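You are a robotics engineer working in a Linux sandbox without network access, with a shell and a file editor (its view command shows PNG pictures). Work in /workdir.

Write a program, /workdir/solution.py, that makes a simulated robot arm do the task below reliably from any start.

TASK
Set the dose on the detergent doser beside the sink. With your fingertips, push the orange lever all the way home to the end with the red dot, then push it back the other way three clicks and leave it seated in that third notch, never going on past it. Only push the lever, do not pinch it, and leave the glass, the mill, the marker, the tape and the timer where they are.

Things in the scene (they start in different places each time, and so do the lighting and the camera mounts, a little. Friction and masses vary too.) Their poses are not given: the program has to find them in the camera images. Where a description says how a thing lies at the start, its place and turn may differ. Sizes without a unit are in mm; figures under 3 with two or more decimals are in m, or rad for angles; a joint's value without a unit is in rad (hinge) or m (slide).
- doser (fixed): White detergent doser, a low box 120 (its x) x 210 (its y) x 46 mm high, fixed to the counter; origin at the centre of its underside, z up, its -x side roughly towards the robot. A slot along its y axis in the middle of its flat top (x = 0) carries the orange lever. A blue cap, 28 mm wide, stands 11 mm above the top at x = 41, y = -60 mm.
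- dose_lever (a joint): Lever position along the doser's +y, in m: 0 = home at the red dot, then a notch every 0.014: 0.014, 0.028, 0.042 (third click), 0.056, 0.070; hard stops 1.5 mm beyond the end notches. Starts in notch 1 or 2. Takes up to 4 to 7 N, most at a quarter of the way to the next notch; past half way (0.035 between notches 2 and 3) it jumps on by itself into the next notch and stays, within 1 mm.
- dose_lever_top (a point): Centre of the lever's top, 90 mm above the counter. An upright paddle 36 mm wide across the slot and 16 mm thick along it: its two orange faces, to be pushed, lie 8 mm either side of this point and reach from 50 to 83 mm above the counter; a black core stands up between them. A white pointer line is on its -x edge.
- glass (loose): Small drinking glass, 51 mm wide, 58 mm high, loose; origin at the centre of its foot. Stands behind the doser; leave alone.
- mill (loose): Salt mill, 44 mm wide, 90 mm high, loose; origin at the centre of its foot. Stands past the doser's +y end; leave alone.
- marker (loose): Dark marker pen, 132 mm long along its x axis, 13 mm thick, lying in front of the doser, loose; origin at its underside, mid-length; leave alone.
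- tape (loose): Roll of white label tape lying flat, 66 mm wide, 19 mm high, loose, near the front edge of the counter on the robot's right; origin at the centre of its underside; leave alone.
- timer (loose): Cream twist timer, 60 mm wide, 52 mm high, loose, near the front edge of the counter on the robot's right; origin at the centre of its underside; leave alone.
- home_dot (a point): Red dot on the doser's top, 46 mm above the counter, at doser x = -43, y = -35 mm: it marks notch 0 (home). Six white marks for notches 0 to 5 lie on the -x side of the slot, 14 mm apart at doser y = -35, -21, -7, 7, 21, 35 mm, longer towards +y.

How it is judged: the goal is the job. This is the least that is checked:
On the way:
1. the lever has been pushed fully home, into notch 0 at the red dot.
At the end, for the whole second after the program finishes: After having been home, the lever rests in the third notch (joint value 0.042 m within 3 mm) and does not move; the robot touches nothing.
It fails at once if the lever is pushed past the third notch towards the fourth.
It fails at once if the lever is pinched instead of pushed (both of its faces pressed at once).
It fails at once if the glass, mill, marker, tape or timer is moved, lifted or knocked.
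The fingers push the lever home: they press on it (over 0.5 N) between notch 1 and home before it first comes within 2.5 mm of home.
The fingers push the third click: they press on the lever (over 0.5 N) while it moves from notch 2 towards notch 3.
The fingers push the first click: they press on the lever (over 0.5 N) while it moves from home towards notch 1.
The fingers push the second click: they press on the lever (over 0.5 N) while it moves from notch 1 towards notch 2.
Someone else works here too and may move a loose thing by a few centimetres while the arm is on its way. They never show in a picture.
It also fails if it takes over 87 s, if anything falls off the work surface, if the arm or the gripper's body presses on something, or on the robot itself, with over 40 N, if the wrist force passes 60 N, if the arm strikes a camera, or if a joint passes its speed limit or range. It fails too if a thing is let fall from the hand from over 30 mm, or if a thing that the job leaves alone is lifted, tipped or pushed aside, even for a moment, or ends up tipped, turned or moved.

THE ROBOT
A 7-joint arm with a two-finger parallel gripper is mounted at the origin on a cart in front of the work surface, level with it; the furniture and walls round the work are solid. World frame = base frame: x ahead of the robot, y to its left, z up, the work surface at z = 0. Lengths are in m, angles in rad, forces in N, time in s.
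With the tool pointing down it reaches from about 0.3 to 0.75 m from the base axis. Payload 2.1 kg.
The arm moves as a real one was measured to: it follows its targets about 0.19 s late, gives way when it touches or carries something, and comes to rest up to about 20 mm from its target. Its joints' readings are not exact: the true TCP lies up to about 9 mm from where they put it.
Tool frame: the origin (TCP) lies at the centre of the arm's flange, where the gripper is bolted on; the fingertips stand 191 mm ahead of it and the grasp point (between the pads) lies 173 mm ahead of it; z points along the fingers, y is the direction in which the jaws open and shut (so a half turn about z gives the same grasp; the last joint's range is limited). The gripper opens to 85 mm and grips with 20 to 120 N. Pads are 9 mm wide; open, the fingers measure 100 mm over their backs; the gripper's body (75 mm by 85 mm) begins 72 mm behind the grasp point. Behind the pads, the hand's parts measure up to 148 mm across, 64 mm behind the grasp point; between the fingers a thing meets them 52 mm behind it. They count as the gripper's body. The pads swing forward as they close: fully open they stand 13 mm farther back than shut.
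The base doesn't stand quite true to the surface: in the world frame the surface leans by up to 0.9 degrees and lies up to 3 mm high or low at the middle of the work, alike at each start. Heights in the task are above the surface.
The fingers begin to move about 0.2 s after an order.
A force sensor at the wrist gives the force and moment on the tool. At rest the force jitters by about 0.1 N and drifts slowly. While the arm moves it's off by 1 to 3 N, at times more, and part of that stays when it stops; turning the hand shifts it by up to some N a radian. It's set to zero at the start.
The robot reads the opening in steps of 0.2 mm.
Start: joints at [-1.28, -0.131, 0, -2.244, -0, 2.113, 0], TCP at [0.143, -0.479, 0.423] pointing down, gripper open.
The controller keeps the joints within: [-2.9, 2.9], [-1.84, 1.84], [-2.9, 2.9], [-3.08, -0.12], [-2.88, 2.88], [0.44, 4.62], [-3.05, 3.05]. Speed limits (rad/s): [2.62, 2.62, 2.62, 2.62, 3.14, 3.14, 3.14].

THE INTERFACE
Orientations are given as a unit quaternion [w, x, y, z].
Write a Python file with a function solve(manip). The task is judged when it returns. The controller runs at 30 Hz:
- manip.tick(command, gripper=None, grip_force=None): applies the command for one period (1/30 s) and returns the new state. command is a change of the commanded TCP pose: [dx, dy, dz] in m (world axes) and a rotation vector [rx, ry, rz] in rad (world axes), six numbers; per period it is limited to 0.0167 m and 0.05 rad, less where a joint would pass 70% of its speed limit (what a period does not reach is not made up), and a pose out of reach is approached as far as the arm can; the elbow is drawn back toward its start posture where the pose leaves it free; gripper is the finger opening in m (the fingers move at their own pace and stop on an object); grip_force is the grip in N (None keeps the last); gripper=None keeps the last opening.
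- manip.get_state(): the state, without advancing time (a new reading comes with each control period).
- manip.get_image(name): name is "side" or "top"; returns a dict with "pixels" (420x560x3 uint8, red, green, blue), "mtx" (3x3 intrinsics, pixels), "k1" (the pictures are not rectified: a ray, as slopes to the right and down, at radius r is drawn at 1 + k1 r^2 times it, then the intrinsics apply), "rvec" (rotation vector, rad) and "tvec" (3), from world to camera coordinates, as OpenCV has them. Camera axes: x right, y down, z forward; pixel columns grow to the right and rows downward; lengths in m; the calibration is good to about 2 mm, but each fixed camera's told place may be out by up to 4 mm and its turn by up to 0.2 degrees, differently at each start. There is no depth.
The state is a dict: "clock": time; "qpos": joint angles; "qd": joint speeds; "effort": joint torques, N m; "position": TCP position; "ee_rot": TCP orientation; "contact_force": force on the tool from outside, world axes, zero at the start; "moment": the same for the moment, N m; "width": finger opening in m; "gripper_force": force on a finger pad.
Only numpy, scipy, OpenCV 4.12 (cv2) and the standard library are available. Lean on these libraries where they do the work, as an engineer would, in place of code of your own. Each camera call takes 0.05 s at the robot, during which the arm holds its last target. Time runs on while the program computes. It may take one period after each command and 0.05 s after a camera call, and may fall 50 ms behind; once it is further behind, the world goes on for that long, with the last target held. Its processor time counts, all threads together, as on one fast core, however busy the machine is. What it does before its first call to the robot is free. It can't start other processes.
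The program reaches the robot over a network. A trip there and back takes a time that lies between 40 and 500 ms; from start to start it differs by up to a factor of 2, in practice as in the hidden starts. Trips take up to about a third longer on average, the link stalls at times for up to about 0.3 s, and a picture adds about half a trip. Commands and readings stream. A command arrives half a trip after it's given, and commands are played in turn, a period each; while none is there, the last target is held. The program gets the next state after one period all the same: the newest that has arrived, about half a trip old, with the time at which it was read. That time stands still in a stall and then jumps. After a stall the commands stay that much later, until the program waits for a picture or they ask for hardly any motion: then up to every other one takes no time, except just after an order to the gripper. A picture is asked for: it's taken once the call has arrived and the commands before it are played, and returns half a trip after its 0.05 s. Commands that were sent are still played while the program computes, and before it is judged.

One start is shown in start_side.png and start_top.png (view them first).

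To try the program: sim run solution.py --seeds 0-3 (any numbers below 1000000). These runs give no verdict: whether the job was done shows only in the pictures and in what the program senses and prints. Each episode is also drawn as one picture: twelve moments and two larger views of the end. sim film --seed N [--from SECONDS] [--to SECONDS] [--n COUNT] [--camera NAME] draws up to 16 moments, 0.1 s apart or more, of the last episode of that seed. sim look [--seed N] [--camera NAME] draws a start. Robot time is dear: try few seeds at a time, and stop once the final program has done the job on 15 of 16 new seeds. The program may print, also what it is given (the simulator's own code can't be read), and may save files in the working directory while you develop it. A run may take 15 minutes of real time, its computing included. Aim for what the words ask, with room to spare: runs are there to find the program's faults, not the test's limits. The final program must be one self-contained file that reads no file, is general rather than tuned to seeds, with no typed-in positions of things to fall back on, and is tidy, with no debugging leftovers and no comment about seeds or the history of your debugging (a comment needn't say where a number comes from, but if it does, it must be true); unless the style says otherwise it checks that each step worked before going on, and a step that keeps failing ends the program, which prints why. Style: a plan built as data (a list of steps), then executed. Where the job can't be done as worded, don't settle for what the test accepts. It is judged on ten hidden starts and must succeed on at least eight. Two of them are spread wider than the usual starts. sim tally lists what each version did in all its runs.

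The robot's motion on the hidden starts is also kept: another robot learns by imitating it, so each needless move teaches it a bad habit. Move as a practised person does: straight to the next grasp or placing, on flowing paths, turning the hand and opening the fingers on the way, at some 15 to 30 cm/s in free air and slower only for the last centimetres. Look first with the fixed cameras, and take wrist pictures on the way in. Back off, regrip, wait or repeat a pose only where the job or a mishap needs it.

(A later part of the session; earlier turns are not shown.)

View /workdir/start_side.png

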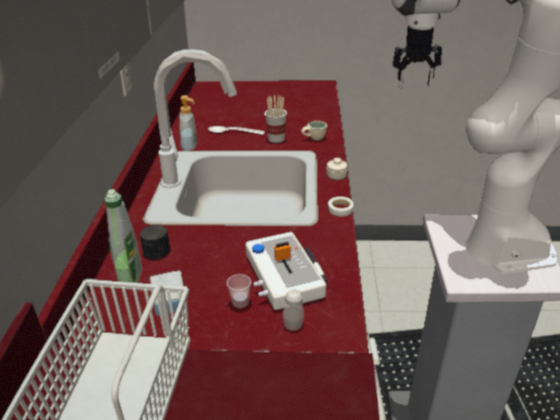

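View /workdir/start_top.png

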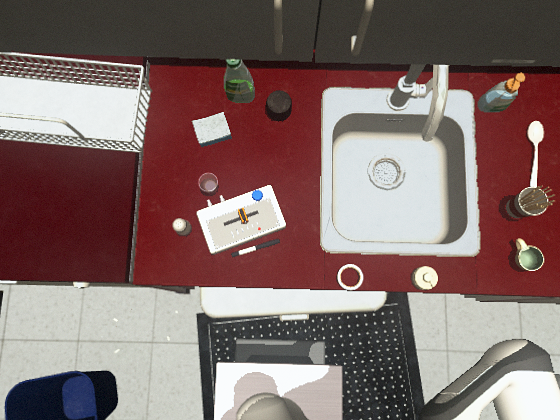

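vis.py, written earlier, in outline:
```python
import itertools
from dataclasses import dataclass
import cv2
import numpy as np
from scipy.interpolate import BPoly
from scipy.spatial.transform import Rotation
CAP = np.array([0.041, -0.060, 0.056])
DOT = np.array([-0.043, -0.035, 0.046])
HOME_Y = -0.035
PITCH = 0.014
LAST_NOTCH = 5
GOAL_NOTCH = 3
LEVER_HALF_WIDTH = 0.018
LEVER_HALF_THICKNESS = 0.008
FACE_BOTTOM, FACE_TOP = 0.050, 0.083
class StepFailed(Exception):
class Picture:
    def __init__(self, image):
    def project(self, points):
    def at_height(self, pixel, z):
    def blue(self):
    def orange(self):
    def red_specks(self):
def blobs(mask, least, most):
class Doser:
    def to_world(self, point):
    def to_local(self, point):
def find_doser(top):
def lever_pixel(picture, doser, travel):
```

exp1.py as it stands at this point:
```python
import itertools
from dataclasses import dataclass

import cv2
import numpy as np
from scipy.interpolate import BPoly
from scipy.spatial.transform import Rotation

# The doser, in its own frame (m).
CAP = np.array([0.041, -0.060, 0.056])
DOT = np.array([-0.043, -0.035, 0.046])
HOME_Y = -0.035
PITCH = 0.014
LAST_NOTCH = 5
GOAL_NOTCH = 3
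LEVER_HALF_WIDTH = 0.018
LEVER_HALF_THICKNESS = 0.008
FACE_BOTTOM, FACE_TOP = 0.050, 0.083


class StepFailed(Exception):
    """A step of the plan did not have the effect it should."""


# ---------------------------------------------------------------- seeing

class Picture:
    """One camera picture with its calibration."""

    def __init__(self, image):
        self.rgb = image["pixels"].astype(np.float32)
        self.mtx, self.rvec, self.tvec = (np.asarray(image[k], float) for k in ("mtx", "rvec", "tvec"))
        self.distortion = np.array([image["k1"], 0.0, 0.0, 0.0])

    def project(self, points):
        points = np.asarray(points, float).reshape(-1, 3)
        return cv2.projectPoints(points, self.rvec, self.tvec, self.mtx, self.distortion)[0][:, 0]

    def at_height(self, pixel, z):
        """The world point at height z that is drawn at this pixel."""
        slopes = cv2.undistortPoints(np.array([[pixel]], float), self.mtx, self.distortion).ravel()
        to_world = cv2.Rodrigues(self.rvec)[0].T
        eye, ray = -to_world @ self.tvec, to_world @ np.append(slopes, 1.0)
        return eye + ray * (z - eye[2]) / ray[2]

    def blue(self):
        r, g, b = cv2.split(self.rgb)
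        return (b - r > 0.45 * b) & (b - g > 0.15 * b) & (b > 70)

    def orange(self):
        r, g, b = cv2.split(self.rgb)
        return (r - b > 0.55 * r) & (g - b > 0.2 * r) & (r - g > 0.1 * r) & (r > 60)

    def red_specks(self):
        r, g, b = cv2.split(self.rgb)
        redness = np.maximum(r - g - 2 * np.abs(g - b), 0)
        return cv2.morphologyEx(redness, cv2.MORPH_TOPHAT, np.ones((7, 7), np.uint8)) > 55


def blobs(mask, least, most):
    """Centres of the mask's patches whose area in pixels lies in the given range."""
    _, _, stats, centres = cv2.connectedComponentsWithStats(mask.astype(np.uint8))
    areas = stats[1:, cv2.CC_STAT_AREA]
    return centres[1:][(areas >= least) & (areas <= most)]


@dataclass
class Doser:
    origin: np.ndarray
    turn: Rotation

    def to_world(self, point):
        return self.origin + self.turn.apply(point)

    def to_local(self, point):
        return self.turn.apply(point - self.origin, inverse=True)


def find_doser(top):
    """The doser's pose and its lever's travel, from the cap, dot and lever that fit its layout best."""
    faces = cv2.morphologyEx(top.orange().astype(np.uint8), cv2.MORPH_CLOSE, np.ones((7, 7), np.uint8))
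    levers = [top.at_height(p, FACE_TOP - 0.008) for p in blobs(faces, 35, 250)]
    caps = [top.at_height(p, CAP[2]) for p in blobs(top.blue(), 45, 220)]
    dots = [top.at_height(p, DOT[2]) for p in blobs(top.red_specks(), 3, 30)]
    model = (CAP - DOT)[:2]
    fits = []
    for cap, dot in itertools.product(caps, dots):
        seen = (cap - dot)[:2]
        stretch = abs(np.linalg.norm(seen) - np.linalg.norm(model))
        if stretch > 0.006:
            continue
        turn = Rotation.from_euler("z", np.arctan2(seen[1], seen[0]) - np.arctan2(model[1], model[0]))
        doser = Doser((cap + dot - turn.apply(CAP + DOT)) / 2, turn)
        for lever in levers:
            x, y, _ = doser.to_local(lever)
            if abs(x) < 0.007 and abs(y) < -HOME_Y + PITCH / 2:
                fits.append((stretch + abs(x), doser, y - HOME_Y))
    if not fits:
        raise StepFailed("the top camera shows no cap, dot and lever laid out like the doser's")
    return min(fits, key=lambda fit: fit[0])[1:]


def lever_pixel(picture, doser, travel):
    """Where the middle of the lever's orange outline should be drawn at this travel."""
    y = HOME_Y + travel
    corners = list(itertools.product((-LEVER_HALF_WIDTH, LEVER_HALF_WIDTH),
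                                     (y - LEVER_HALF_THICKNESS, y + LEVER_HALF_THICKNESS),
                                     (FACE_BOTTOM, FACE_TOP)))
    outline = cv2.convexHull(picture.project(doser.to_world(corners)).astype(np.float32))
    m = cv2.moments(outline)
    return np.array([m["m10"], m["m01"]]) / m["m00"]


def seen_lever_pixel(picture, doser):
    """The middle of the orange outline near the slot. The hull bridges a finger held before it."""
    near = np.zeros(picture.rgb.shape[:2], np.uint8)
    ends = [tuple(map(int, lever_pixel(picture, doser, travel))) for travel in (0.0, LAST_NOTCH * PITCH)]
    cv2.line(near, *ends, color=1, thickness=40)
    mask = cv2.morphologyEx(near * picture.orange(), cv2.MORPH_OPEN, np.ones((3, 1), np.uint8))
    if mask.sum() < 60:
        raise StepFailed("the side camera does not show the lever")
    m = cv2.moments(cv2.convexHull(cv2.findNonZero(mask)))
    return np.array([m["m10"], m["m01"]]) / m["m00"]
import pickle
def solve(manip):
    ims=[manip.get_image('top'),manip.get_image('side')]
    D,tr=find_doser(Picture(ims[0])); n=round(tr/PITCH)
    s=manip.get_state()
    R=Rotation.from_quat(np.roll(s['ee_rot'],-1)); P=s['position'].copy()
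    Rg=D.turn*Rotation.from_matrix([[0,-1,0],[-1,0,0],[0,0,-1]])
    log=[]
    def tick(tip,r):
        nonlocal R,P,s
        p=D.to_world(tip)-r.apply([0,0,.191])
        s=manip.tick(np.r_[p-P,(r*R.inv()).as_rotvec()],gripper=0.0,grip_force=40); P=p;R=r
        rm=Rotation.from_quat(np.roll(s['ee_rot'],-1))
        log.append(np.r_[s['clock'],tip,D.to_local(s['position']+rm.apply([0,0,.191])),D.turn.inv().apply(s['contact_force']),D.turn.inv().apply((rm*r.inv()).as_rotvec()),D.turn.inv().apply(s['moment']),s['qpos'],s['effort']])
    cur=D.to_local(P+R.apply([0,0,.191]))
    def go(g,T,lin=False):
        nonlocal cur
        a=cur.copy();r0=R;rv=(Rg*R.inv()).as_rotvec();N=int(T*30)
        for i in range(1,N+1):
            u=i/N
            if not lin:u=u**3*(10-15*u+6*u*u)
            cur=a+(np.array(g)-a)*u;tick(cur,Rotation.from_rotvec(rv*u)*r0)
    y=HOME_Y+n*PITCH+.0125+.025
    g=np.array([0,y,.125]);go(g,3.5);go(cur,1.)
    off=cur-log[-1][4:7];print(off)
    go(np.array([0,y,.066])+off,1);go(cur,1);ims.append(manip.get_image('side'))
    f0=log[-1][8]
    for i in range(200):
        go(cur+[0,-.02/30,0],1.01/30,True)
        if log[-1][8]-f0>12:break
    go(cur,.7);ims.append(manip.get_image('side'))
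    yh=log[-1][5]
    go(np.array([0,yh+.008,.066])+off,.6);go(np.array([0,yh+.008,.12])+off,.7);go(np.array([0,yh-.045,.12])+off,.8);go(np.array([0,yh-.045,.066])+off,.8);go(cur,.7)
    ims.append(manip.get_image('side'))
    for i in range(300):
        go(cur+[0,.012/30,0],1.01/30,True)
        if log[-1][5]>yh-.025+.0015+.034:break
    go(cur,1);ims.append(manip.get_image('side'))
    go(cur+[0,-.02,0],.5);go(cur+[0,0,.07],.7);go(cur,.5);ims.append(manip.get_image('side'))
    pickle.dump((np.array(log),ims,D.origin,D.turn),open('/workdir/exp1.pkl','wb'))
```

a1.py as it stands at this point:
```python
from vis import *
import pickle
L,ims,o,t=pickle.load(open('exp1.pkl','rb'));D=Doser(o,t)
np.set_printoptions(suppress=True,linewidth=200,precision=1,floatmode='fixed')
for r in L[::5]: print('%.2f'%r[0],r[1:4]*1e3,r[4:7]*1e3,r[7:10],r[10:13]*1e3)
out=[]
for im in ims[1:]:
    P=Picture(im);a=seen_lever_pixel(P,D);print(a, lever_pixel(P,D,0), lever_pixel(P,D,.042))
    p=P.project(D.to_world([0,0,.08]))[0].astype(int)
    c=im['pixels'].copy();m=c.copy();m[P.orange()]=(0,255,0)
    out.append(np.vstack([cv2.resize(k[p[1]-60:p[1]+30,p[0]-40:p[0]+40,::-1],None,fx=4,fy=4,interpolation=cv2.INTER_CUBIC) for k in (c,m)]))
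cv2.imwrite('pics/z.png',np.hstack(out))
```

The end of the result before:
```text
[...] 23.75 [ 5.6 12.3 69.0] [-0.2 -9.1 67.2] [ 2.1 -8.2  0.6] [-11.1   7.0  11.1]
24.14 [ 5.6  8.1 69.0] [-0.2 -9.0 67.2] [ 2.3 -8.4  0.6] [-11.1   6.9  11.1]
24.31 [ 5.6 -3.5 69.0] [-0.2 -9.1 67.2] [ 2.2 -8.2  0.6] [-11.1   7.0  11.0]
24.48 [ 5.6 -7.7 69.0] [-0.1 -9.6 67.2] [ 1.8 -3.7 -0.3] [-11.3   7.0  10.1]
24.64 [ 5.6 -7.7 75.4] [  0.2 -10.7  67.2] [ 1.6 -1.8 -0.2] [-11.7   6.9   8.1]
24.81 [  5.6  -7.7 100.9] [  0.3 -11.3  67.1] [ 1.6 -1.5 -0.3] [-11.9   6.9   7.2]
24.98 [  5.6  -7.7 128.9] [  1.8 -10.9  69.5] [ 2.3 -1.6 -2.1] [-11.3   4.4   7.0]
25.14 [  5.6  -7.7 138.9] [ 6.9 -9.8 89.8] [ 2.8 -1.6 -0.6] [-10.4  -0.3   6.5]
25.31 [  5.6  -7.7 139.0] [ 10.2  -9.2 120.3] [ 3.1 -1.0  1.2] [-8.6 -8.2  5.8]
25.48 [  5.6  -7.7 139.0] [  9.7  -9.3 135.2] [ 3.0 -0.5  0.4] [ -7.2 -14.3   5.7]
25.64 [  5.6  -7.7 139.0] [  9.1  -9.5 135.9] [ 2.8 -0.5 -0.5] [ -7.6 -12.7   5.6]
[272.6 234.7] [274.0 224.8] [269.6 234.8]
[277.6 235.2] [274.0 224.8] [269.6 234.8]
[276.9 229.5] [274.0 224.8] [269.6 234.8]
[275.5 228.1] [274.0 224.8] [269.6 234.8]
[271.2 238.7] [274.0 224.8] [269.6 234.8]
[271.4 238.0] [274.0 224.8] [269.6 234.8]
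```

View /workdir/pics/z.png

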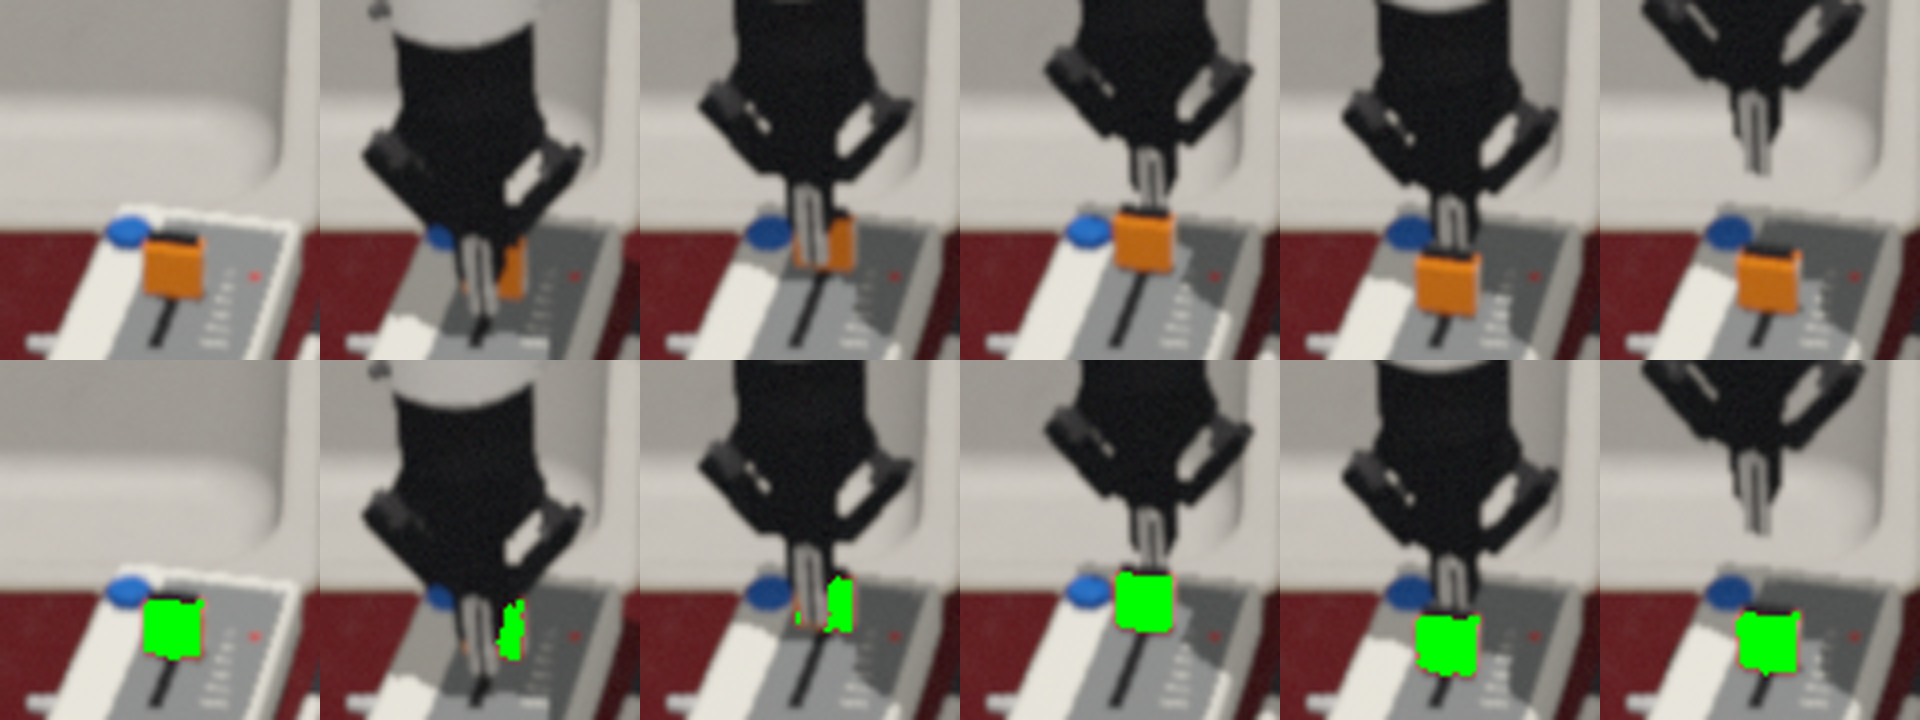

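```bash
cd /workdir; cat > a2.py <<'E'
import pickle,numpy as np
L=pickle.load(open('exp1.pkl','rb'))[0]
np.set_printoptions(suppress=True,linewidth=200,precision=2,floatmode='fixed')
dt=np.diff(L[:,0]);print([(round(L[i,0],2),round(dt[i],3)) for i in np.where(abs(dt-1/30)>.004)[0]])
for a,b in((9.9,11.3),(12.4,13.6),(22.1,23.),(23.7,24.9)):
  for r in L[(L[:,0]>a)&(L[:,0]<b)]: print('%.3f u %.2f x %.2f F %.2f'%(r[0],r[2]*1e3,r[5]*1e3,r[8]),r[13:16],r[23:30][[0,2,4]])
  print()
E
python3 a2.py
```

```text
[(np.float64(6.88), np.float64(0.258)), (np.float64(12.48), np.float64(0.258)), (np.float64(16.3), np.float64(0.25)), (np.float64(23.75), np.float64(0.258))]
9.908 u -20.25 x 4.32 F 8.31 [ 2.46  0.36 -0.04] [-4.46 -4.83  0.39]
9.942 u -20.92 x 4.16 F 8.65 [ 2.51  0.36 -0.04] [-4.57 -4.93  0.36]
9.975 u -21.59 x 3.95 F 8.64 [ 2.56  0.35 -0.04] [-4.66 -5.05  0.35]
10.008 u -22.25 x 3.77 F 8.88 [ 2.61  0.36 -0.04] [-4.75 -5.14  0.34]
10.042 u -22.92 x 3.55 F 9.12 [ 2.64  0.36 -0.04] [-4.85 -5.24  0.33]
10.075 u -23.59 x 3.33 F 9.29 [ 2.68  0.36 -0.04] [-4.94 -5.32  0.32]
10.108 u -24.25 x 3.00 F 9.18 [ 2.67  0.36 -0.03] [-5.00 -5.38  0.32]
10.142 u -24.92 x 2.62 F 9.49 [ 2.65  0.36 -0.04] [-5.04 -5.38  0.33]
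10.175 u -25.59 x 2.14 F 9.15 [ 2.56  0.34 -0.05] [-5.04 -5.34  0.35]
10.208 u -26.25 x 1.55 F 8.41 [ 2.34  0.34 -0.04] [-4.96 -5.18  0.39]
10.242 u -26.92 x 0.56 F 7.07 [ 1.87  0.31 -0.03] [-4.72 -4.76  0.38]
10.275 u -27.59 x -0.99 F 3.59 [ 1.07  0.30 -0.02] [-4.16 -3.89  0.37]
10.308 u -28.25 x -3.42 F 1.82 [ 0.64  0.24 -0.02] [-3.31 -2.60  0.34]
10.342 u -28.92 x -6.36 F 4.92 [ 1.79  0.61 -0.04] [-2.85 -1.93  0.38]
10.375 u -29.59 x -8.49 F 7.54 [ 2.60  0.75 -0.04] [-3.27 -2.65  0.21]
10.408 u -30.25 x -9.21 F 7.87 [ 2.45  0.21 -0.03] [-3.90 -3.56  0.28]
10.442 u -30.92 x -9.35 F 7.79 [ 2.27  0.14 -0.04] [-4.26 -4.06  0.38]
10.475 u -31.59 x -9.36 F 7.40 [ 2.15  0.17 -0.03] [-4.44 -4.26  0.37]
10.508 u -32.25 x -9.39 F 7.66 [ 2.23  0.27 -0.03] [-4.57 -4.39  0.39]
10.542 u -32.92 x -9.42 F 7.79 [ 2.25  0.26 -0.02] [-4.74 -4.58  0.41]
10.575 u -33.59 x -9.45 F 7.86 [ 2.31  0.25 -0.03] [-4.88 -4.71  0.43]
10.608 u -34.25 x -9.56 F 7.95 [ 2.37  0.27 -0.03] [-5.00 -4.83  0.44]
10.642 u -34.92 x -9.70 F 8.01 [ 2.42  0.29 -0.04] [-5.13 -4.95  0.43]
10.675 u -35.59 x -9.83 F 8.49 [ 2.47  0.28 -0.04] [-5.24 -5.05  0.41]
10.708 u -36.25 x -9.98 F 8.57 [ 2.53  0.28 -0.04] [-5.35 -5.15  0.40]
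10.742 u -36.92 x -10.13 F 8.63 [ 2.58  0.28 -0.04] [-5.46 -5.24  0.38]
10.775 u -37.59 x -10.35 F 8.87 [ 2.62  0.28 -0.04] [-5.56 -5.33  0.37]
10.808 u -38.25 x -10.56 F 8.84 [ 2.65  0.29 -0.04] [-5.66 -5.40  0.34]
10.842 u -38.92 x -10.76 F 9.07 [ 2.68  0.28 -0.04] [-5.74 -5.46  0.34]
10.875 u -39.59 x -11.08 F 9.12 [ 2.68  0.28 -0.04] [-5.82 -5.51  0.34]
10.908 u -40.25 x -11.50 F 9.08 [ 2.65  0.28 -0.04] [-5.87 -5.51  0.35]
10.942 u -40.92 x -11.98 F 8.69 [ 2.55  0.27 -0.04] [-5.89 -5.47  0.37]
10.975 u -41.59 x -12.63 F 7.92 [ 2.34  0.25 -0.03] [-5.81 -5.30  0.39]
11.008 u -42.25 x -13.57 F 6.61 [ 1.87  0.24 -0.02] [-5.58 -4.88  0.38]
11.042 u -42.92 x -15.05 F 3.88 [ 1.08  0.22 -0.02] [-5.07 -4.02  0.36]
11.075 u -43.59 x -17.43 F 2.35 [ 0.60  0.21 -0.02] [-4.23 -2.73  0.33]
11.108 u -44.25 x -20.37 F 4.36 [ 1.69  0.49 -0.03] [-3.59 -2.09  0.35]
11.142 u -44.92 x -22.50 F 7.65 [ 2.63  0.65 -0.05] [-3.90 -2.79  0.23]
11.175 u -45.59 x -22.65 F 9.70 [ 2.96  0.28 -0.04] [-4.99 -4.12 -0.15]
11.208 u -46.25 x -22.52 F 8.47 [ 2.43  0.02 -0.03] [-5.25 -4.34  0.26]
11.242 u -46.92 x -22.46 F 8.33 [ 2.45  0.20 -0.03] [-5.40 -4.50  0.26]
11.275 u -47.59 x -22.50 F 8.20 [ 2.43  0.19 -0.04] [-5.57 -4.68  0.27]

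12.408 u -57.59 x -22.83 F 13.29 [ 3.82  0.25 -0.05] [-8.80 -7.75 -0.05]
12.442 u -57.59 x -22.84 F 13.47 [ 3.82  0.25 -0.04] [-8.80 -7.75 -0.05]
12.475 u -57.59 x -22.78 F 13.32 [ 3.82  0.25 -0.06] [-8.80 -7.76 -0.06]
12.733 u -57.51 x -22.79 F 13.32 [ 3.83  0.25 -0.05] [-8.81 -7.74 -0.05]
12.767 u -57.03 x -22.77 F 13.19 [ 3.82  0.24 -0.05] [-8.81 -7.74 -0.05]
12.800 u -55.88 x -22.78 F 13.39 [ 3.82  0.25 -0.06] [-8.82 -7.74 -0.05]
12.833 u -53.92 x -22.82 F 13.27 [ 3.82  0.26 -0.05] [-8.81 -7.74 -0.06]
12.867 u -51.10 x -22.82 F 13.23 [ 3.83  0.25 -0.05] [-8.81 -7.73 -0.05]
12.900 u -47.50 x -22.82 F 13.47 [ 3.82  0.25 -0.05] [-8.80 -7.74 -0.06]
12.933 u -43.25 x -22.79 F 13.40 [ 3.82  0.25 -0.06] [-8.76 -7.69 -0.06]
12.967 u -38.53 x -22.81 F 13.19 [ 3.83  0.26 -0.05] [-8.60 -7.53 -0.06]
13.000 u -33.56 x -22.76 F 13.30 [ 3.82  0.25 -0.06] [-8.24 -7.19 -0.08]
13.033 u -28.60 x -22.81 F 13.34 [ 3.82  0.25 -0.06] [-7.68 -6.65 -0.09]
13.067 u -23.88 x -22.82 F 13.15 [ 3.77  0.23 -0.05] [-6.97 -6.00 -0.12]
13.100 u -19.62 x -22.66 F 11.61 [ 3.32  0.16 -0.03] [-6.11 -5.22 -0.15]
13.133 u -16.02 x -22.46 F 9.41 [ 2.74  0.06 -0.03] [-5.06 -4.23 -0.17]
13.167 u -13.21 x -22.30 F 7.75 [ 2.28  0.01 -0.03] [-3.93 -3.12 -0.21]
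13.200 u -11.24 x -22.10 F 5.49 [ 1.66 -0.08 -0.01] [-2.75 -1.95 -0.25]
13.233 u -10.09 x -21.82 F 2.98 [ 0.95 -0.19 -0.00] [-1.58 -0.84 -0.29]
13.267 u -9.61 x -21.52 F 0.86 [ 0.36 -0.27 -0.00] [-0.43  0.24 -0.33]
13.300 u -9.54 x -21.31 F -0.01 [ 0.26 -0.33  0.00] [ 0.47  1.12 -0.37]
13.333 u -9.54 x -20.87 F -0.35 [ 0.15 -0.44  0.01] [ 0.96  1.63 -0.36]
13.367 u -9.54 x -20.14 F -0.93 [-0.07 -0.16 -0.00] [ 1.12  1.88 -0.33]
13.400 u -9.54 x -19.15 F -1.04 [-0.07 -0.15  0.01] [ 1.08  1.92 -0.35]
13.433 u -9.54 x -17.94 F -0.70 [-0.06 -0.15 -0.00] [ 0.82  1.77 -0.35]
13.467 u -9.54 x -16.65 F -0.62 [-0.04 -0.15 -0.00] [ 0.45  1.48 -0.34]
13.500 u -9.54 x -15.31 F -0.43 [-0.03 -0.17 -0.00] [ 0.10  1.20 -0.33]
13.533 u -9.54 x -14.09 F 0.13 [-0.02 -0.14  0.00] [-0.12  1.00 -0.32]
13.567 u -9.54 x -12.97 F -0.31 [-0.02 -0.16 -0.00] [-0.24  0.87 -0.31]

22.117 u 4.66 x -22.82 F -9.50 [-2.42 -0.24  0.09] [4.81 5.56 0.62]
22.150 u 5.06 x -22.69 F -9.45 [-2.47 -0.25  0.08] [4.88 5.62 0.62]
22.183 u 5.46 x -22.61 F -9.60 [-2.50 -0.25  0.08] [4.95 5.69 0.61]
22.217 u 5.86 x -22.43 F -9.88 [-2.54 -0.24  0.08] [5.02 5.74 0.61]
22.250 u 6.26 x -22.33 F -10.09 [-2.57 -0.22  0.09] [5.09 5.79 0.60]
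22.283 u 6.66 x -22.18 F -10.03 [-2.60 -0.21  0.09] [5.14 5.84 0.61]
22.317 u 7.06 x -22.04 F -9.89 [-2.64 -0.21  0.09] [5.20 5.89 0.60]
22.350 u 7.46 x -21.87 F -9.91 [-2.65 -0.20  0.09] [5.24 5.92 0.60]
22.383 u 7.86 x -21.68 F -10.17 [-2.67 -0.20  0.09] [5.29 5.96 0.60]
22.417 u 8.26 x -21.47 F -10.29 [-2.68 -0.19  0.09] [5.32 5.98 0.60]
22.450 u 8.66 x -21.24 F -10.12 [-2.66 -0.18  0.09] [5.32 5.99 0.60]
22.483 u 9.06 x -20.91 F -10.38 [-2.62 -0.18  0.09] [5.30 5.99 0.60]
22.517 u 9.46 x -20.63 F -9.49 [-2.54 -0.19  0.08] [5.23 5.94 0.60]
22.550 u 9.86 x -20.14 F -9.60 [-2.40 -0.19  0.08] [5.11 5.87 0.61]
22.583 u 10.26 x -19.49 F -8.54 [-2.11 -0.19  0.08] [4.86 5.71 0.62]
22.617 u 10.66 x -18.62 F -7.19 [-1.57 -0.19  0.06] [4.41 5.39 0.64]
22.650 u 11.06 x -17.22 F -4.67 [-0.85 -0.26  0.03] [3.63 4.74 0.68]
22.683 u 11.46 x -15.03 F -3.34 [-0.43 -0.26  0.02] [2.62 3.69 0.71]
22.717 u 11.86 x -12.29 F -5.55 [-1.46 -0.42  0.04] [1.84 3.08 0.74]
22.750 u 12.26 x -10.16 F -8.60 [-2.53 -0.46  0.06] [2.10 3.50 0.70]
22.783 u 12.26 x -9.22 F -9.10 [-2.53 -0.16  0.07] [2.91 4.05 0.69]
22.817 u 12.26 x -9.06 F -7.88 [-2.19 -0.03  0.07] [3.44 4.41 0.67]
22.850 u 12.26 x -9.06 F -7.93 [-2.05 -0.00  0.06] [3.53 4.47 0.67]
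22.883 u 12.26 x -9.08 F -8.01 [-2.14 -0.02  0.07] [3.65 4.57 0.67]
22.917 u 12.26 x -9.06 F -8.07 [-2.06 -0.01  0.07] [3.75 4.65 0.67]
22.950 u 12.26 x -9.06 F -8.10 [-2.14 -0.01  0.07] [3.84 4.71 0.66]
22.983 u 12.26 x -9.00 F -8.24 [-2.10 -0.01  0.08] [3.84 4.70 0.66]

23.717 u 12.26 x -9.05 F -8.17 [-2.13 -0.01  0.07] [4.01 4.49 0.73]
23.750 u 12.26 x -9.08 F -8.24 [-2.12 -0.00  0.08] [4.01 4.49 0.73]
24.008 u 12.21 x -9.07 F -8.44 [-2.12 -0.00  0.07] [4.04 4.44 0.73]
24.042 u 11.88 x -9.07 F -8.30 [-2.13 -0.00  0.07] [4.05 4.43 0.74]
24.075 u 11.11 x -9.03 F -8.18 [-2.12 -0.00  0.07] [4.05 4.43 0.74]
24.108 u 9.83 x -9.07 F -8.21 [-2.12 -0.01  0.07] [4.05 4.43 0.73]
24.142 u 8.07 x -9.05 F -8.38 [-2.13 -0.01  0.08] [4.05 4.42 0.73]
24.175 u 5.92 x -9.04 F -8.21 [-2.13 -0.00  0.07] [4.04 4.42 0.73]
24.208 u 3.51 x -9.03 F -8.28 [-2.12 -0.01  0.07] [4.02 4.39 0.74]
24.242 u 1.02 x -9.07 F -8.44 [-2.12 -0.00  0.07] [3.92 4.28 0.74]
24.275 u -1.39 x -9.04 F -8.35 [-2.12 -0.00  0.08] [3.70 4.07 0.75]
24.308 u -3.54 x -9.08 F -8.22 [-2.09  0.01  0.07] [3.41 3.79 0.76]
24.342 u -5.30 x -9.15 F -7.62 [-1.85  0.03  0.06] [3.00 3.43 0.78]
24.375 u -6.58 x -9.25 F -6.33 [-1.58  0.07  0.06] [2.48 2.94 0.81]
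24.408 u -7.35 x -9.28 F -5.40 [-1.35  0.08  0.06] [1.91 2.40 0.82]
24.442 u -7.68 x -9.44 F -4.68 [-1.08  0.06  0.05] [1.33 1.87 0.85]
24.475 u -7.74 x -9.60 F -3.68 [-0.80  0.08  0.04] [0.78 1.36 0.87]
24.508 u -7.74 x -9.68 F -3.01 [-0.57  0.11  0.03] [0.30 0.90 0.90]
24.542 u -7.74 x -9.80 F -2.62 [-0.55  0.17  0.03] [-0.06  0.61  0.90]
24.575 u -7.74 x -10.08 F -2.50 [-0.55  0.25  0.03] [-0.23  0.50  0.90]
24.608 u -7.74 x -10.35 F -2.21 [-0.49  0.35  0.03] [-0.28  0.51  0.90]
24.642 u -7.74 x -10.68 F -1.79 [-0.41  0.23  0.04] [-0.28  0.54  0.89]
24.675 u -7.74 x -10.96 F -1.67 [-0.30  0.14  0.03] [-0.26  0.56  0.89]
24.708 u -7.74 x -11.15 F -1.76 [-0.26  0.10  0.02] [-0.29  0.52  0.89]
24.742 u -7.74 x -11.24 F -1.76 [-0.25  0.10  0.03] [-0.35  0.43  0.90]
24.775 u -7.74 x -11.29 F -1.42 [-0.26  0.09  0.01] [-0.37  0.40  0.90]
24.808 u -7.74 x -11.25 F -1.49 [-0.25  0.08  0.02] [-0.37  0.41  0.90]
24.842 u -7.74 x -11.25 F -1.33 [-0.25  0.09  0.02] [-0.36  0.41  0.90]
24.875 u -7.74 x -11.22 F -1.48 [-0.29  0.15  0.03] [-0.36  0.41  0.91]
```

```bash
cd /workdir; cat > model.py <<'E'
import pickle,numpy as np
from scipy.optimize import least_squares
def sim(U,x0,p,sub=40):
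    "U: ticks x batch (m, relative to notch contact)"
    m,b,k,f,A,fr,c,tau,sk=p; dt=1/30/sub
    x=np.zeros(U.shape[1])+x0;v=0*x;q=0*x;u=U[0].copy();X=[];Fs=[];Q=[]
    for uu in U:
        for _ in range(sub):
            u+=(uu-u)*dt/tau
            F=np.maximum(0,(x-q)*15000)
            ph=2*np.pi*q/.014
            net=F-A*(np.sin(ph)-sk*np.sin(2*ph))
            q=q+np.sign(net)*np.maximum(abs(net)-fr,0)/c*dt
            v=v+(k*(u-x)-b*v-f*np.tanh(v/.0005)-F)/m*dt; x=x+v*dt
        X.append(x);Fs.append(F);Q.append(q)
    return np.array(X),np.array(Fs),np.array(Q)
if __name__=='__main__':
    L=pickle.load(open('exp1.pkl','rb'))[0]
    I=np.where((L[:,0]>21.75)&(L[:,0]<23.3))[0]
    def res(P):
        P=np.atleast_2d(P).T; z=P[9]
        U=L[I-4,2][:,None]-z-P[10]
        U=np.vstack([np.repeat(U[:1],15,0),U])
        X,F,Q=sim(U,0.001,P[:9]);X=X[15:];F=F[14:-1]*.7+F[15:]*.3
        return np.vstack([(X+z-L[I,5][:,None])*2e3,(F+L[I,8][:,None]+.7),(z[None]+.0259)*3e3,(P[2:3]-385)/5]),X+z,F
    p0=np.array([4.5,58,385,1,7,2.5,50,.04,0.05,-.0259,.002]);sc=np.array([1,10,30,.3,1,1,10,.01,.1,.001,.001])
    def jac(p):
        r=res(np.vstack([p,p+np.diag(sc*1e-3)]))[0];return (r[:,1:]-r[:,:1])/(sc*1e-3)
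    lo=[1,20,300,.3,3,0,20,.03,-.4,-.03,-.01];hi=[12,120,500,2.5,12,5,300,.06,.4,-.02,.02]
    best=None
    for o in (.002,.004,.006):
        p0[-1]=o;r=least_squares(lambda p:res(p)[0][:,0],p0,jac,x_scale=sc,bounds=(lo,hi),max_nfev=60)
        print(r.cost,list(r.x.round(4).astype(float)))
        if best is None or r.cost<best.cost:best=r
    _,X,F=res(best.x)
    print(np.c_[L[I,5]*1e3,X*1e3,-L[I,8]-.7,F].round(1)[12:38])
E
python3 model.py | sed 's/np.float64//g'
```

```text
3.728252454591162 [(4.279), (50.1733), (385.1232), (0.3729), (5.6462), (3.1628), (67.0486), (0.0347), (0.0899), (-0.0262), (0.0018)]
3.728252078668161 [(4.2789), (50.1722), (385.1233), (0.3728), (5.646), (3.163), (67.0441), (0.0348), (0.0899), (-0.0262), (0.0018)]
3.72825440001416 [(4.2792), (50.1711), (385.1234), (0.3724), (5.6467), (3.1622), (67.0639), (0.0349), (0.0898), (-0.0262), (0.0018)]
[[-22.6 -22.5   8.9   8.7]
 [-22.4 -22.4   9.2   8.8]
 [-22.3 -22.2   9.4   8.9]
 [-22.2 -22.1   9.3   9. ]
 [-22.  -22.    9.2   9.1]
 [-21.9 -21.8   9.2   9.2]
 [-21.7 -21.6   9.5   9.2]
 [-21.5 -21.5   9.6   9.3]
 [-21.2 -21.2   9.4   9.3]
 [-20.9 -21.    9.7   9.2]
 [-20.6 -20.6   8.8   9.1]
 [-20.1 -20.2   8.9   8.8]
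 [-19.5 -19.6   7.8   8.1]
 [-18.6 -18.7   6.5   6.8]
 [-17.2 -17.1   4.    4.6]
 [-15.  -14.7   2.6   2.8]
 [-12.3 -12.1   4.9   4.2]
 [-10.2 -10.2   7.9   7.4]
 [ -9.2  -9.2   8.4   8.8]
 [ -9.1  -9.1   7.2   8.5]
 [ -9.1  -9.1   7.2   7.8]
 [ -9.1  -9.1   7.3   7.3]
 [ -9.1  -9.1   7.4   7.3]
 [ -9.1  -9.1   7.4   7.4]
 [ -9.   -9.1   7.5   7.5]
 [ -9.   -9.1   7.5   7.5]]
```

```bash
cd /workdir; cat > des.py <<'E'
from model import *
np.set_printoptions(suppress=True,linewidth=220,precision=1,floatmode='fixed')
for sc in (.5,.75,1,1.35):
    p=[4.28,52,385,.5,5.8*sc,3.2*sc,67,.035,.09]
    q=np.linspace(0,.007,200);ph=2*np.pi*q/.014;F=p[4]*(np.sin(ph)-p[8]*np.sin(2*ph))+p[5]
    us=(q+(F+p[3])/385+F/15000).max();print('Fpeak',F.max().round(1),'u*',(us*1e3).round(1))
    E=np.arange(0,23,1.5)*1e-3;print('end-u*       ',E*1e3)
    for name,prof in dict(slow20=np.arange(-45,1)*.02/30,r40=np.arange(-20,1)*.04/30,s12n5=np.linspace(-.012,0,6),s12h=np.r_[-.012,-.006,0,0,0,0,0],s12h2=np.r_[-.012,-.006,0,0,0,0,0,0,0],s16h=np.r_[-.016,-.008,0,0,0,0],stall=np.r_[-.012,-.006,[0]*14]).items():
        pre=np.r_[np.linspace(-.01,0,20),[0]*10]+prof[0]
        U=us+E[None]+np.r_[pre,prof][:,None]
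        rest=.006
        U=np.vstack([U,(U[-1]*2+rest)/3,(U[-1]+2*rest)/3,np.full((25,len(E)),rest)])
        X,Fs,Q=sim(U,0,p);print('%-13s'%name,Q.max(0)*1e3)
E
python3 des.py
```

```text
Fpeak 4.5 u* 17.6
end-u*        [ 0.0  1.5  3.0  4.5  6.0  7.5  9.0 10.5 12.0 13.5 15.0 16.5 18.0 19.5 21.0 22.5]
slow20        [ 2.9  3.5  4.2  5.1  7.1 12.5 13.9 15.5 16.4 16.8 17.3 17.9 18.6 19.9 26.5 26.6]
r40           [ 2.6  3.0  3.5  4.1  4.8  5.8  7.6 12.5 12.6 14.1 15.5 16.5 17.4 18.2 19.1 20.2]
s12n5         [ 2.2  2.6  3.0  3.4  3.9  4.5  5.3  6.5 12.5 13.9 16.3 16.6 17.0 17.5 18.0 18.6]
s12h          [ 3.1  3.6  4.2  4.9  5.8  7.4 12.5 12.5 13.6 15.9 17.4 17.9 18.4 19.2 20.2 21.8]
s12h2         [ 3.4  4.1  4.9  6.1 12.5 12.5 12.9 14.3 15.5 16.9 17.9 18.5 19.4 20.8 26.5 26.5]
s16h          [ 2.8  3.2  3.6  4.1  4.7  5.5  6.5 12.4 12.5 12.5 13.0 14.6 17.1 18.4 18.9 19.6]
stall         [ 3.9  5.3 12.5 13.7 14.9 15.6 16.1 16.5 17.0 17.7 18.8 21.6 26.6 28.5 29.3 29.9]
Fpeak 6.8 u* 23.5
end-u*        [ 0.0  1.5  3.0  4.5  6.0  7.5  9.0 10.5 12.0 13.5 15.0 16.5 18.0 19.5 21.0 22.5]
slow20        [ 3.1  3.6  4.2  5.1 12.5 13.3 15.6 16.6 16.9 17.0 17.4 17.9 18.6 20.1 26.5 28.6]
r40           [ 2.8  3.2  3.6  4.1  4.8  5.9 12.5 12.5 14.1 15.6 16.7 17.6 18.3 19.0 20.0 26.5]
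s12n5         [ 2.5  2.8  3.1  3.5  3.9  4.5  5.2  6.5 12.5 16.0 16.6 16.8 17.2 17.6 18.1 18.7]
s12h          [ 3.3  3.8  4.3  5.0  6.1 12.5 12.5 13.4 14.9 17.3 17.6 18.0 18.6 19.4 20.7 26.5]
s12h2         [ 3.6  4.2  5.0  6.7 12.5 13.1 14.5 15.6 16.6 17.8 18.0 18.6 19.7 22.0 26.5 27.5]
s16h          [ 3.1  3.5  3.9  4.3  4.9  5.7  7.0 12.5 12.5 13.0 14.2 15.6 18.5 18.5 19.1 19.9]
stall         [ 3.9  5.8 13.9 15.5 16.0 16.3 16.7 17.1 17.5 18.0 18.8 26.5 29.0 29.9 30.2 30.6]
Fpeak 9.1 u* 29.5
end-u*        [ 0.0  1.5  3.0  4.5  6.0  7.5  9.0 10.5 12.0 13.5 15.0 16.5 18.0 19.5 21.0 22.5]
slow20        [ 3.2  3.6  4.2  5.1 12.5 14.8 16.7 17.2 17.2 17.3 17.5 17.9 18.6 20.4 27.0 30.0]
r40           [ 2.9  3.3  3.6  4.1  4.8  6.0 12.5 13.6 15.3 16.7 17.7 18.4 19.0 19.9 26.5 26.5]
s12n5         [ 2.6  2.9  3.2  3.6  4.0  4.4  5.1  6.6 12.5 17.2 16.7 17.0 17.4 17.7 18.1 18.7]
s12h          [ 3.5  3.9  4.4  5.1  6.4 12.5 13.1 14.5 15.9 18.2 17.6 18.1 18.7 19.7 21.6 26.5]
s12h2         [ 3.7  4.3  5.2 12.5 12.9 14.5 15.7 16.6 17.5 18.4 18.0 18.7 20.1 26.5 27.4 28.9]
s16h          [ 3.3  3.6  4.0  4.4  5.0  5.9  7.8 12.5 12.9 14.0 15.1 16.5 19.0 18.6 19.3 20.4]
stall         [ 3.9  7.8 15.6 16.3 16.6 16.9 17.3 17.6 18.0 18.5 18.9 28.4 30.2 30.5 30.8 31.1]
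Fpeak 12.3 u* 38.0
end-u*        [ 0.0  1.5  3.0  4.5  6.0  7.5  9.0 10.5 12.0 13.5 15.0 16.5 18.0 19.5 21.0 22.5]
slow20        [ 3.3  3.6  4.2  5.2 13.1 16.3 17.7 17.8 17.8 17.8 17.8 18.1 18.9 26.5 29.5 31.5]
r40           [ 3.1  3.3  3.7  4.1  4.8  6.3 12.9 15.0 16.6 17.9 18.7 19.5 21.3 26.6 28.8 30.4]
s12n5         [ 2.8  3.1  3.3  3.6  4.0  4.4  5.1  6.9 13.4 17.6 17.0 17.3 17.6 18.0 18.3 18.8]
s12h          [ 3.6  4.0  4.5  5.2  7.7 13.0 14.4 15.7 16.9 18.8 17.8 18.2 19.1 20.9 26.5 27.4]
s12h2         [ 3.8  4.3  5.4 12.5 14.6 15.9 16.9 17.7 18.5 18.9 18.0 18.9 26.5 28.1 29.5 30.5]
s16h          [ 3.4  3.7  4.1  4.5  5.1  6.2 12.5 13.0 14.1 15.1 16.1 17.5 18.6 18.8 19.8 26.5]
stall         [ 4.0 13.8 16.8 17.1 17.4 17.7 18.0 18.4 19.0 28.3 19.1 30.5 31.0 31.3 31.6 31.9]
```

```bash
cd /workdir; cat > des2.py <<'E'
from model import *
import itertools
np.set_printoptions(suppress=True,linewidth=220,precision=2,floatmode='fixed')
rng=np.random.default_rng(0);N=120
sc=rng.uniform(.5,1.15,N);rat=rng.uniform(.2,.5,N);A=9.2*sc/(1+rat)
P=np.array([4.28*rng.uniform(.85,1.15,N),52*rng.uniform(.9,1.1,N),385*rng.uniform(.93,1.07,N),rng.uniform(.4,.9,N),A,A*rat,67*rng.uniform(.7,1.2,N),np.full(N,.035),np.full(N,.07)])
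q=np.linspace(0,.007,200)[:,None];ph=2*np.pi*q/.014;F=P[4]*(np.sin(ph)-P[8]*np.sin(2*ph))+P[5]
us=(q+(F+P[3])/P[2]+F/15000).max(0)+rng.normal(0,.0012,N)
C=list(itertools.product((8,10,12,14,17,20),(2,3,4,5,6,7),(0,2,4),(-5,-12,-20),(6,-10)))
Us=[]
for a,n,n2,mid,rest in C:
    prof=np.r_[np.linspace(-15,-5,10),[-5]*8,(a-5)/2,[a]*n]*1e-3
    U=list(us+prof[:,None])
    while len(U)<48:
        t=us+mid*1e-3 if len(U)<len(prof)+n2 else np.full(N,rest*1e-3)
        U.append(np.maximum(t,U[-1]-.015))
    Us.append(np.array(U))
Q=sim(np.hstack(Us),0,np.tile(P,len(C)))[2].max(0).reshape(len(C),N)*1e3-14
ok=((Q>-4)&(Q<1.2)).mean(1)
for a in (8,10,12,14,17,20):
    for i in [i for i in np.argsort(-ok) if C[i][0]==a][:5]:print(C[i],ok[i].round(2),'short',(Q[i]<-4).mean().round(2),'max',Q[i].max().round(1))
E
python3 des2.py
```

```text
(8, 6, 0, -20, 6) 0.82 short 0.06 max 2.2
(8, 6, 0, -12, 6) 0.82 short 0.06 max 2.2
(8, 6, 0, -5, 6) 0.82 short 0.06 max 2.2
(8, 6, 2, -20, -10) 0.81 short 0.08 max 2.3
(8, 6, 0, -12, -10) 0.8 short 0.08 max 2.2
(10, 5, 0, -20, 6) 0.86 short 0.05 max 2.0
(10, 5, 0, -5, 6) 0.86 short 0.05 max 2.0
(10, 5, 0, -20, -10) 0.86 short 0.06 max 1.9
(10, 5, 0, -5, -10) 0.86 short 0.06 max 1.9
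(10, 5, 0, -12, -10) 0.86 short 0.06 max 1.9
(12, 4, 0, -5, 6) 0.92 short 0.07 max 1.4
(12, 4, 0, -12, 6) 0.92 short 0.07 max 1.4
(12, 4, 0, -20, 6) 0.92 short 0.07 max 1.4
(12, 4, 2, -20, 6) 0.9 short 0.08 max 1.4
(12, 4, 0, -5, -10) 0.88 short 0.1 max 1.3
(14, 4, 2, -20, -10) 0.88 short 0.02 max 2.2
(14, 4, 0, -5, -10) 0.88 short 0.02 max 2.2
(14, 4, 0, -12, -10) 0.88 short 0.02 max 2.2
(14, 4, 0, -20, -10) 0.88 short 0.02 max 2.2
(14, 3, 2, -5, 6) 0.87 short 0.13 max 1.1
(17, 3, 0, -5, -10) 0.92 short 0.04 max 1.5
(17, 3, 2, -20, -10) 0.92 short 0.04 max 1.5
(17, 3, 0, -12, -10) 0.92 short 0.04 max 1.5
(17, 3, 0, -20, -10) 0.92 short 0.04 max 1.5
(17, 3, 0, -12, 6) 0.91 short 0.03 max 1.5
(20, 2, 2, -5, 6) 0.92 short 0.08 max 0.9
(20, 2, 2, -5, -10) 0.87 short 0.13 max 0.8
(20, 2, 0, -12, 6) 0.85 short 0.15 max 0.4
(20, 2, 0, -20, 6) 0.85 short 0.15 max 0.4
(20, 2, 2, -20, 6) 0.85 short 0.15 max 0.4
```

```bash
cd /workdir; python3 - <<'E'
s=open('exp1.py').read()
a=s.index("    go(np.array([0,y,.066])+off,1)")
s=s[:a]+'''    yl=HOME_Y+n*PITCH
    def touch(d,ax,th):
        f0=np.mean([l[7+ax] for l in log[-5:]])
        for i in range(150):
            go(cur+np.array(d)/30,1.01/30,True)
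            if abs(log[-1][7+ax]-f0)>th:break
        print(d,(log[-1][4:7]*1e3).round(1),(log[-1][10:13]*1e3).round(1));return log[-1][4:7].copy()
    for sg in (1,-1):
        yy=yl+sg*.034
        go(np.array([0,yy,.125])+off,.6)
        for z in (.080,.073,.066,.059):
            go(np.array([0,yy,z])+off,.6);go(cur,.5)
            c=touch([0,-sg*.02,0],1,1.8);yy=c[1]+sg*.008-off[1]
            go(np.array([0,yy,z])+off,.3)
        go(cur,.4)
        if sg>0: touch([0,0,-.02],2,3)
        go(np.array([0,yy,.125])+off,.7)
    go(np.array([0,-.12,.16]),1);go(cur,.3);ims.append(manip.get_image('side'))
    Rg=Rotation.from_euler('z',1.2)*Rg
    go(cur,1.5);go(cur,.3);ims.append(manip.get_image('side'))
    pickle.dump((np.array(log),ims,D.origin,D.turn),open('/workdir/exp2.pkl','wb'))
'''
open('exp2.py','w').write(s)
E
sim run exp2.py --seeds 1; python3 - <<'E'
from vis import *
import pickle
L,ims,o,t=pickle.load(open('exp2.pkl','rb'));D=Doser(o,t);out=[]
for im in ims[2:]:
    p=Picture(im).project(D.to_world([0,-.12,.16]))[0].astype(int)
    out.append(cv2.resize(im['pixels'][p[1]-60:p[1]+15,p[0]-35:p[0]+35,::-1],None,fx=10,fy=10,interpolation=cv2.INTER_CUBIC))
cv2.imwrite('pics/z.png',np.hstack(out))
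E
```

View /workdir/pics/z.png

```text
seed 1: ran (34.47 s)
  peaks (forces smoothed over 0.04 s; joint_speed as a share of its limit): {'wrist_N': 7.32, 'joint_speed': 0.46}
  printed:
    [0.00626889 0.00186399 0.00292957]
    [0, -0.02, 0] [-1.7 -2.8 80.8] [-12.2  12.4 -13.2]
    [0, -0.02, 0] [-1.8 -1.8 75.8] [-12.7  16.1  -7.4]
    [0, -0.02, 0] [-0.9 -0.1 68.9] [-11.3  16.1  -7. ]
    [0, -0.02, 0] [-0.4  0.1 62.1] [-10.4  16.   -9. ]
    [0, 0, -0.02] [ 1.5  5.9 49.2] [-7.2 15.2  2.6]
    [0, 0.02, 0] [  2.2 -30.9  79. ] [-13.1  19.4   4.8]
    [0, 0.02, 0] [  2.8 -31.3  76.1] [-11.7  17.3   3.8]
    [0, 0.02, 0] [  2.8 -33.   68.9] [-11.2  17.3   0.7]
    [0, 0.02, 0] [  3.1 -33.   61.9] [-10.7  17.2   0.8]
seed 1 drawn, picture: /workdir/pics/film_6_1.png
1 run
```

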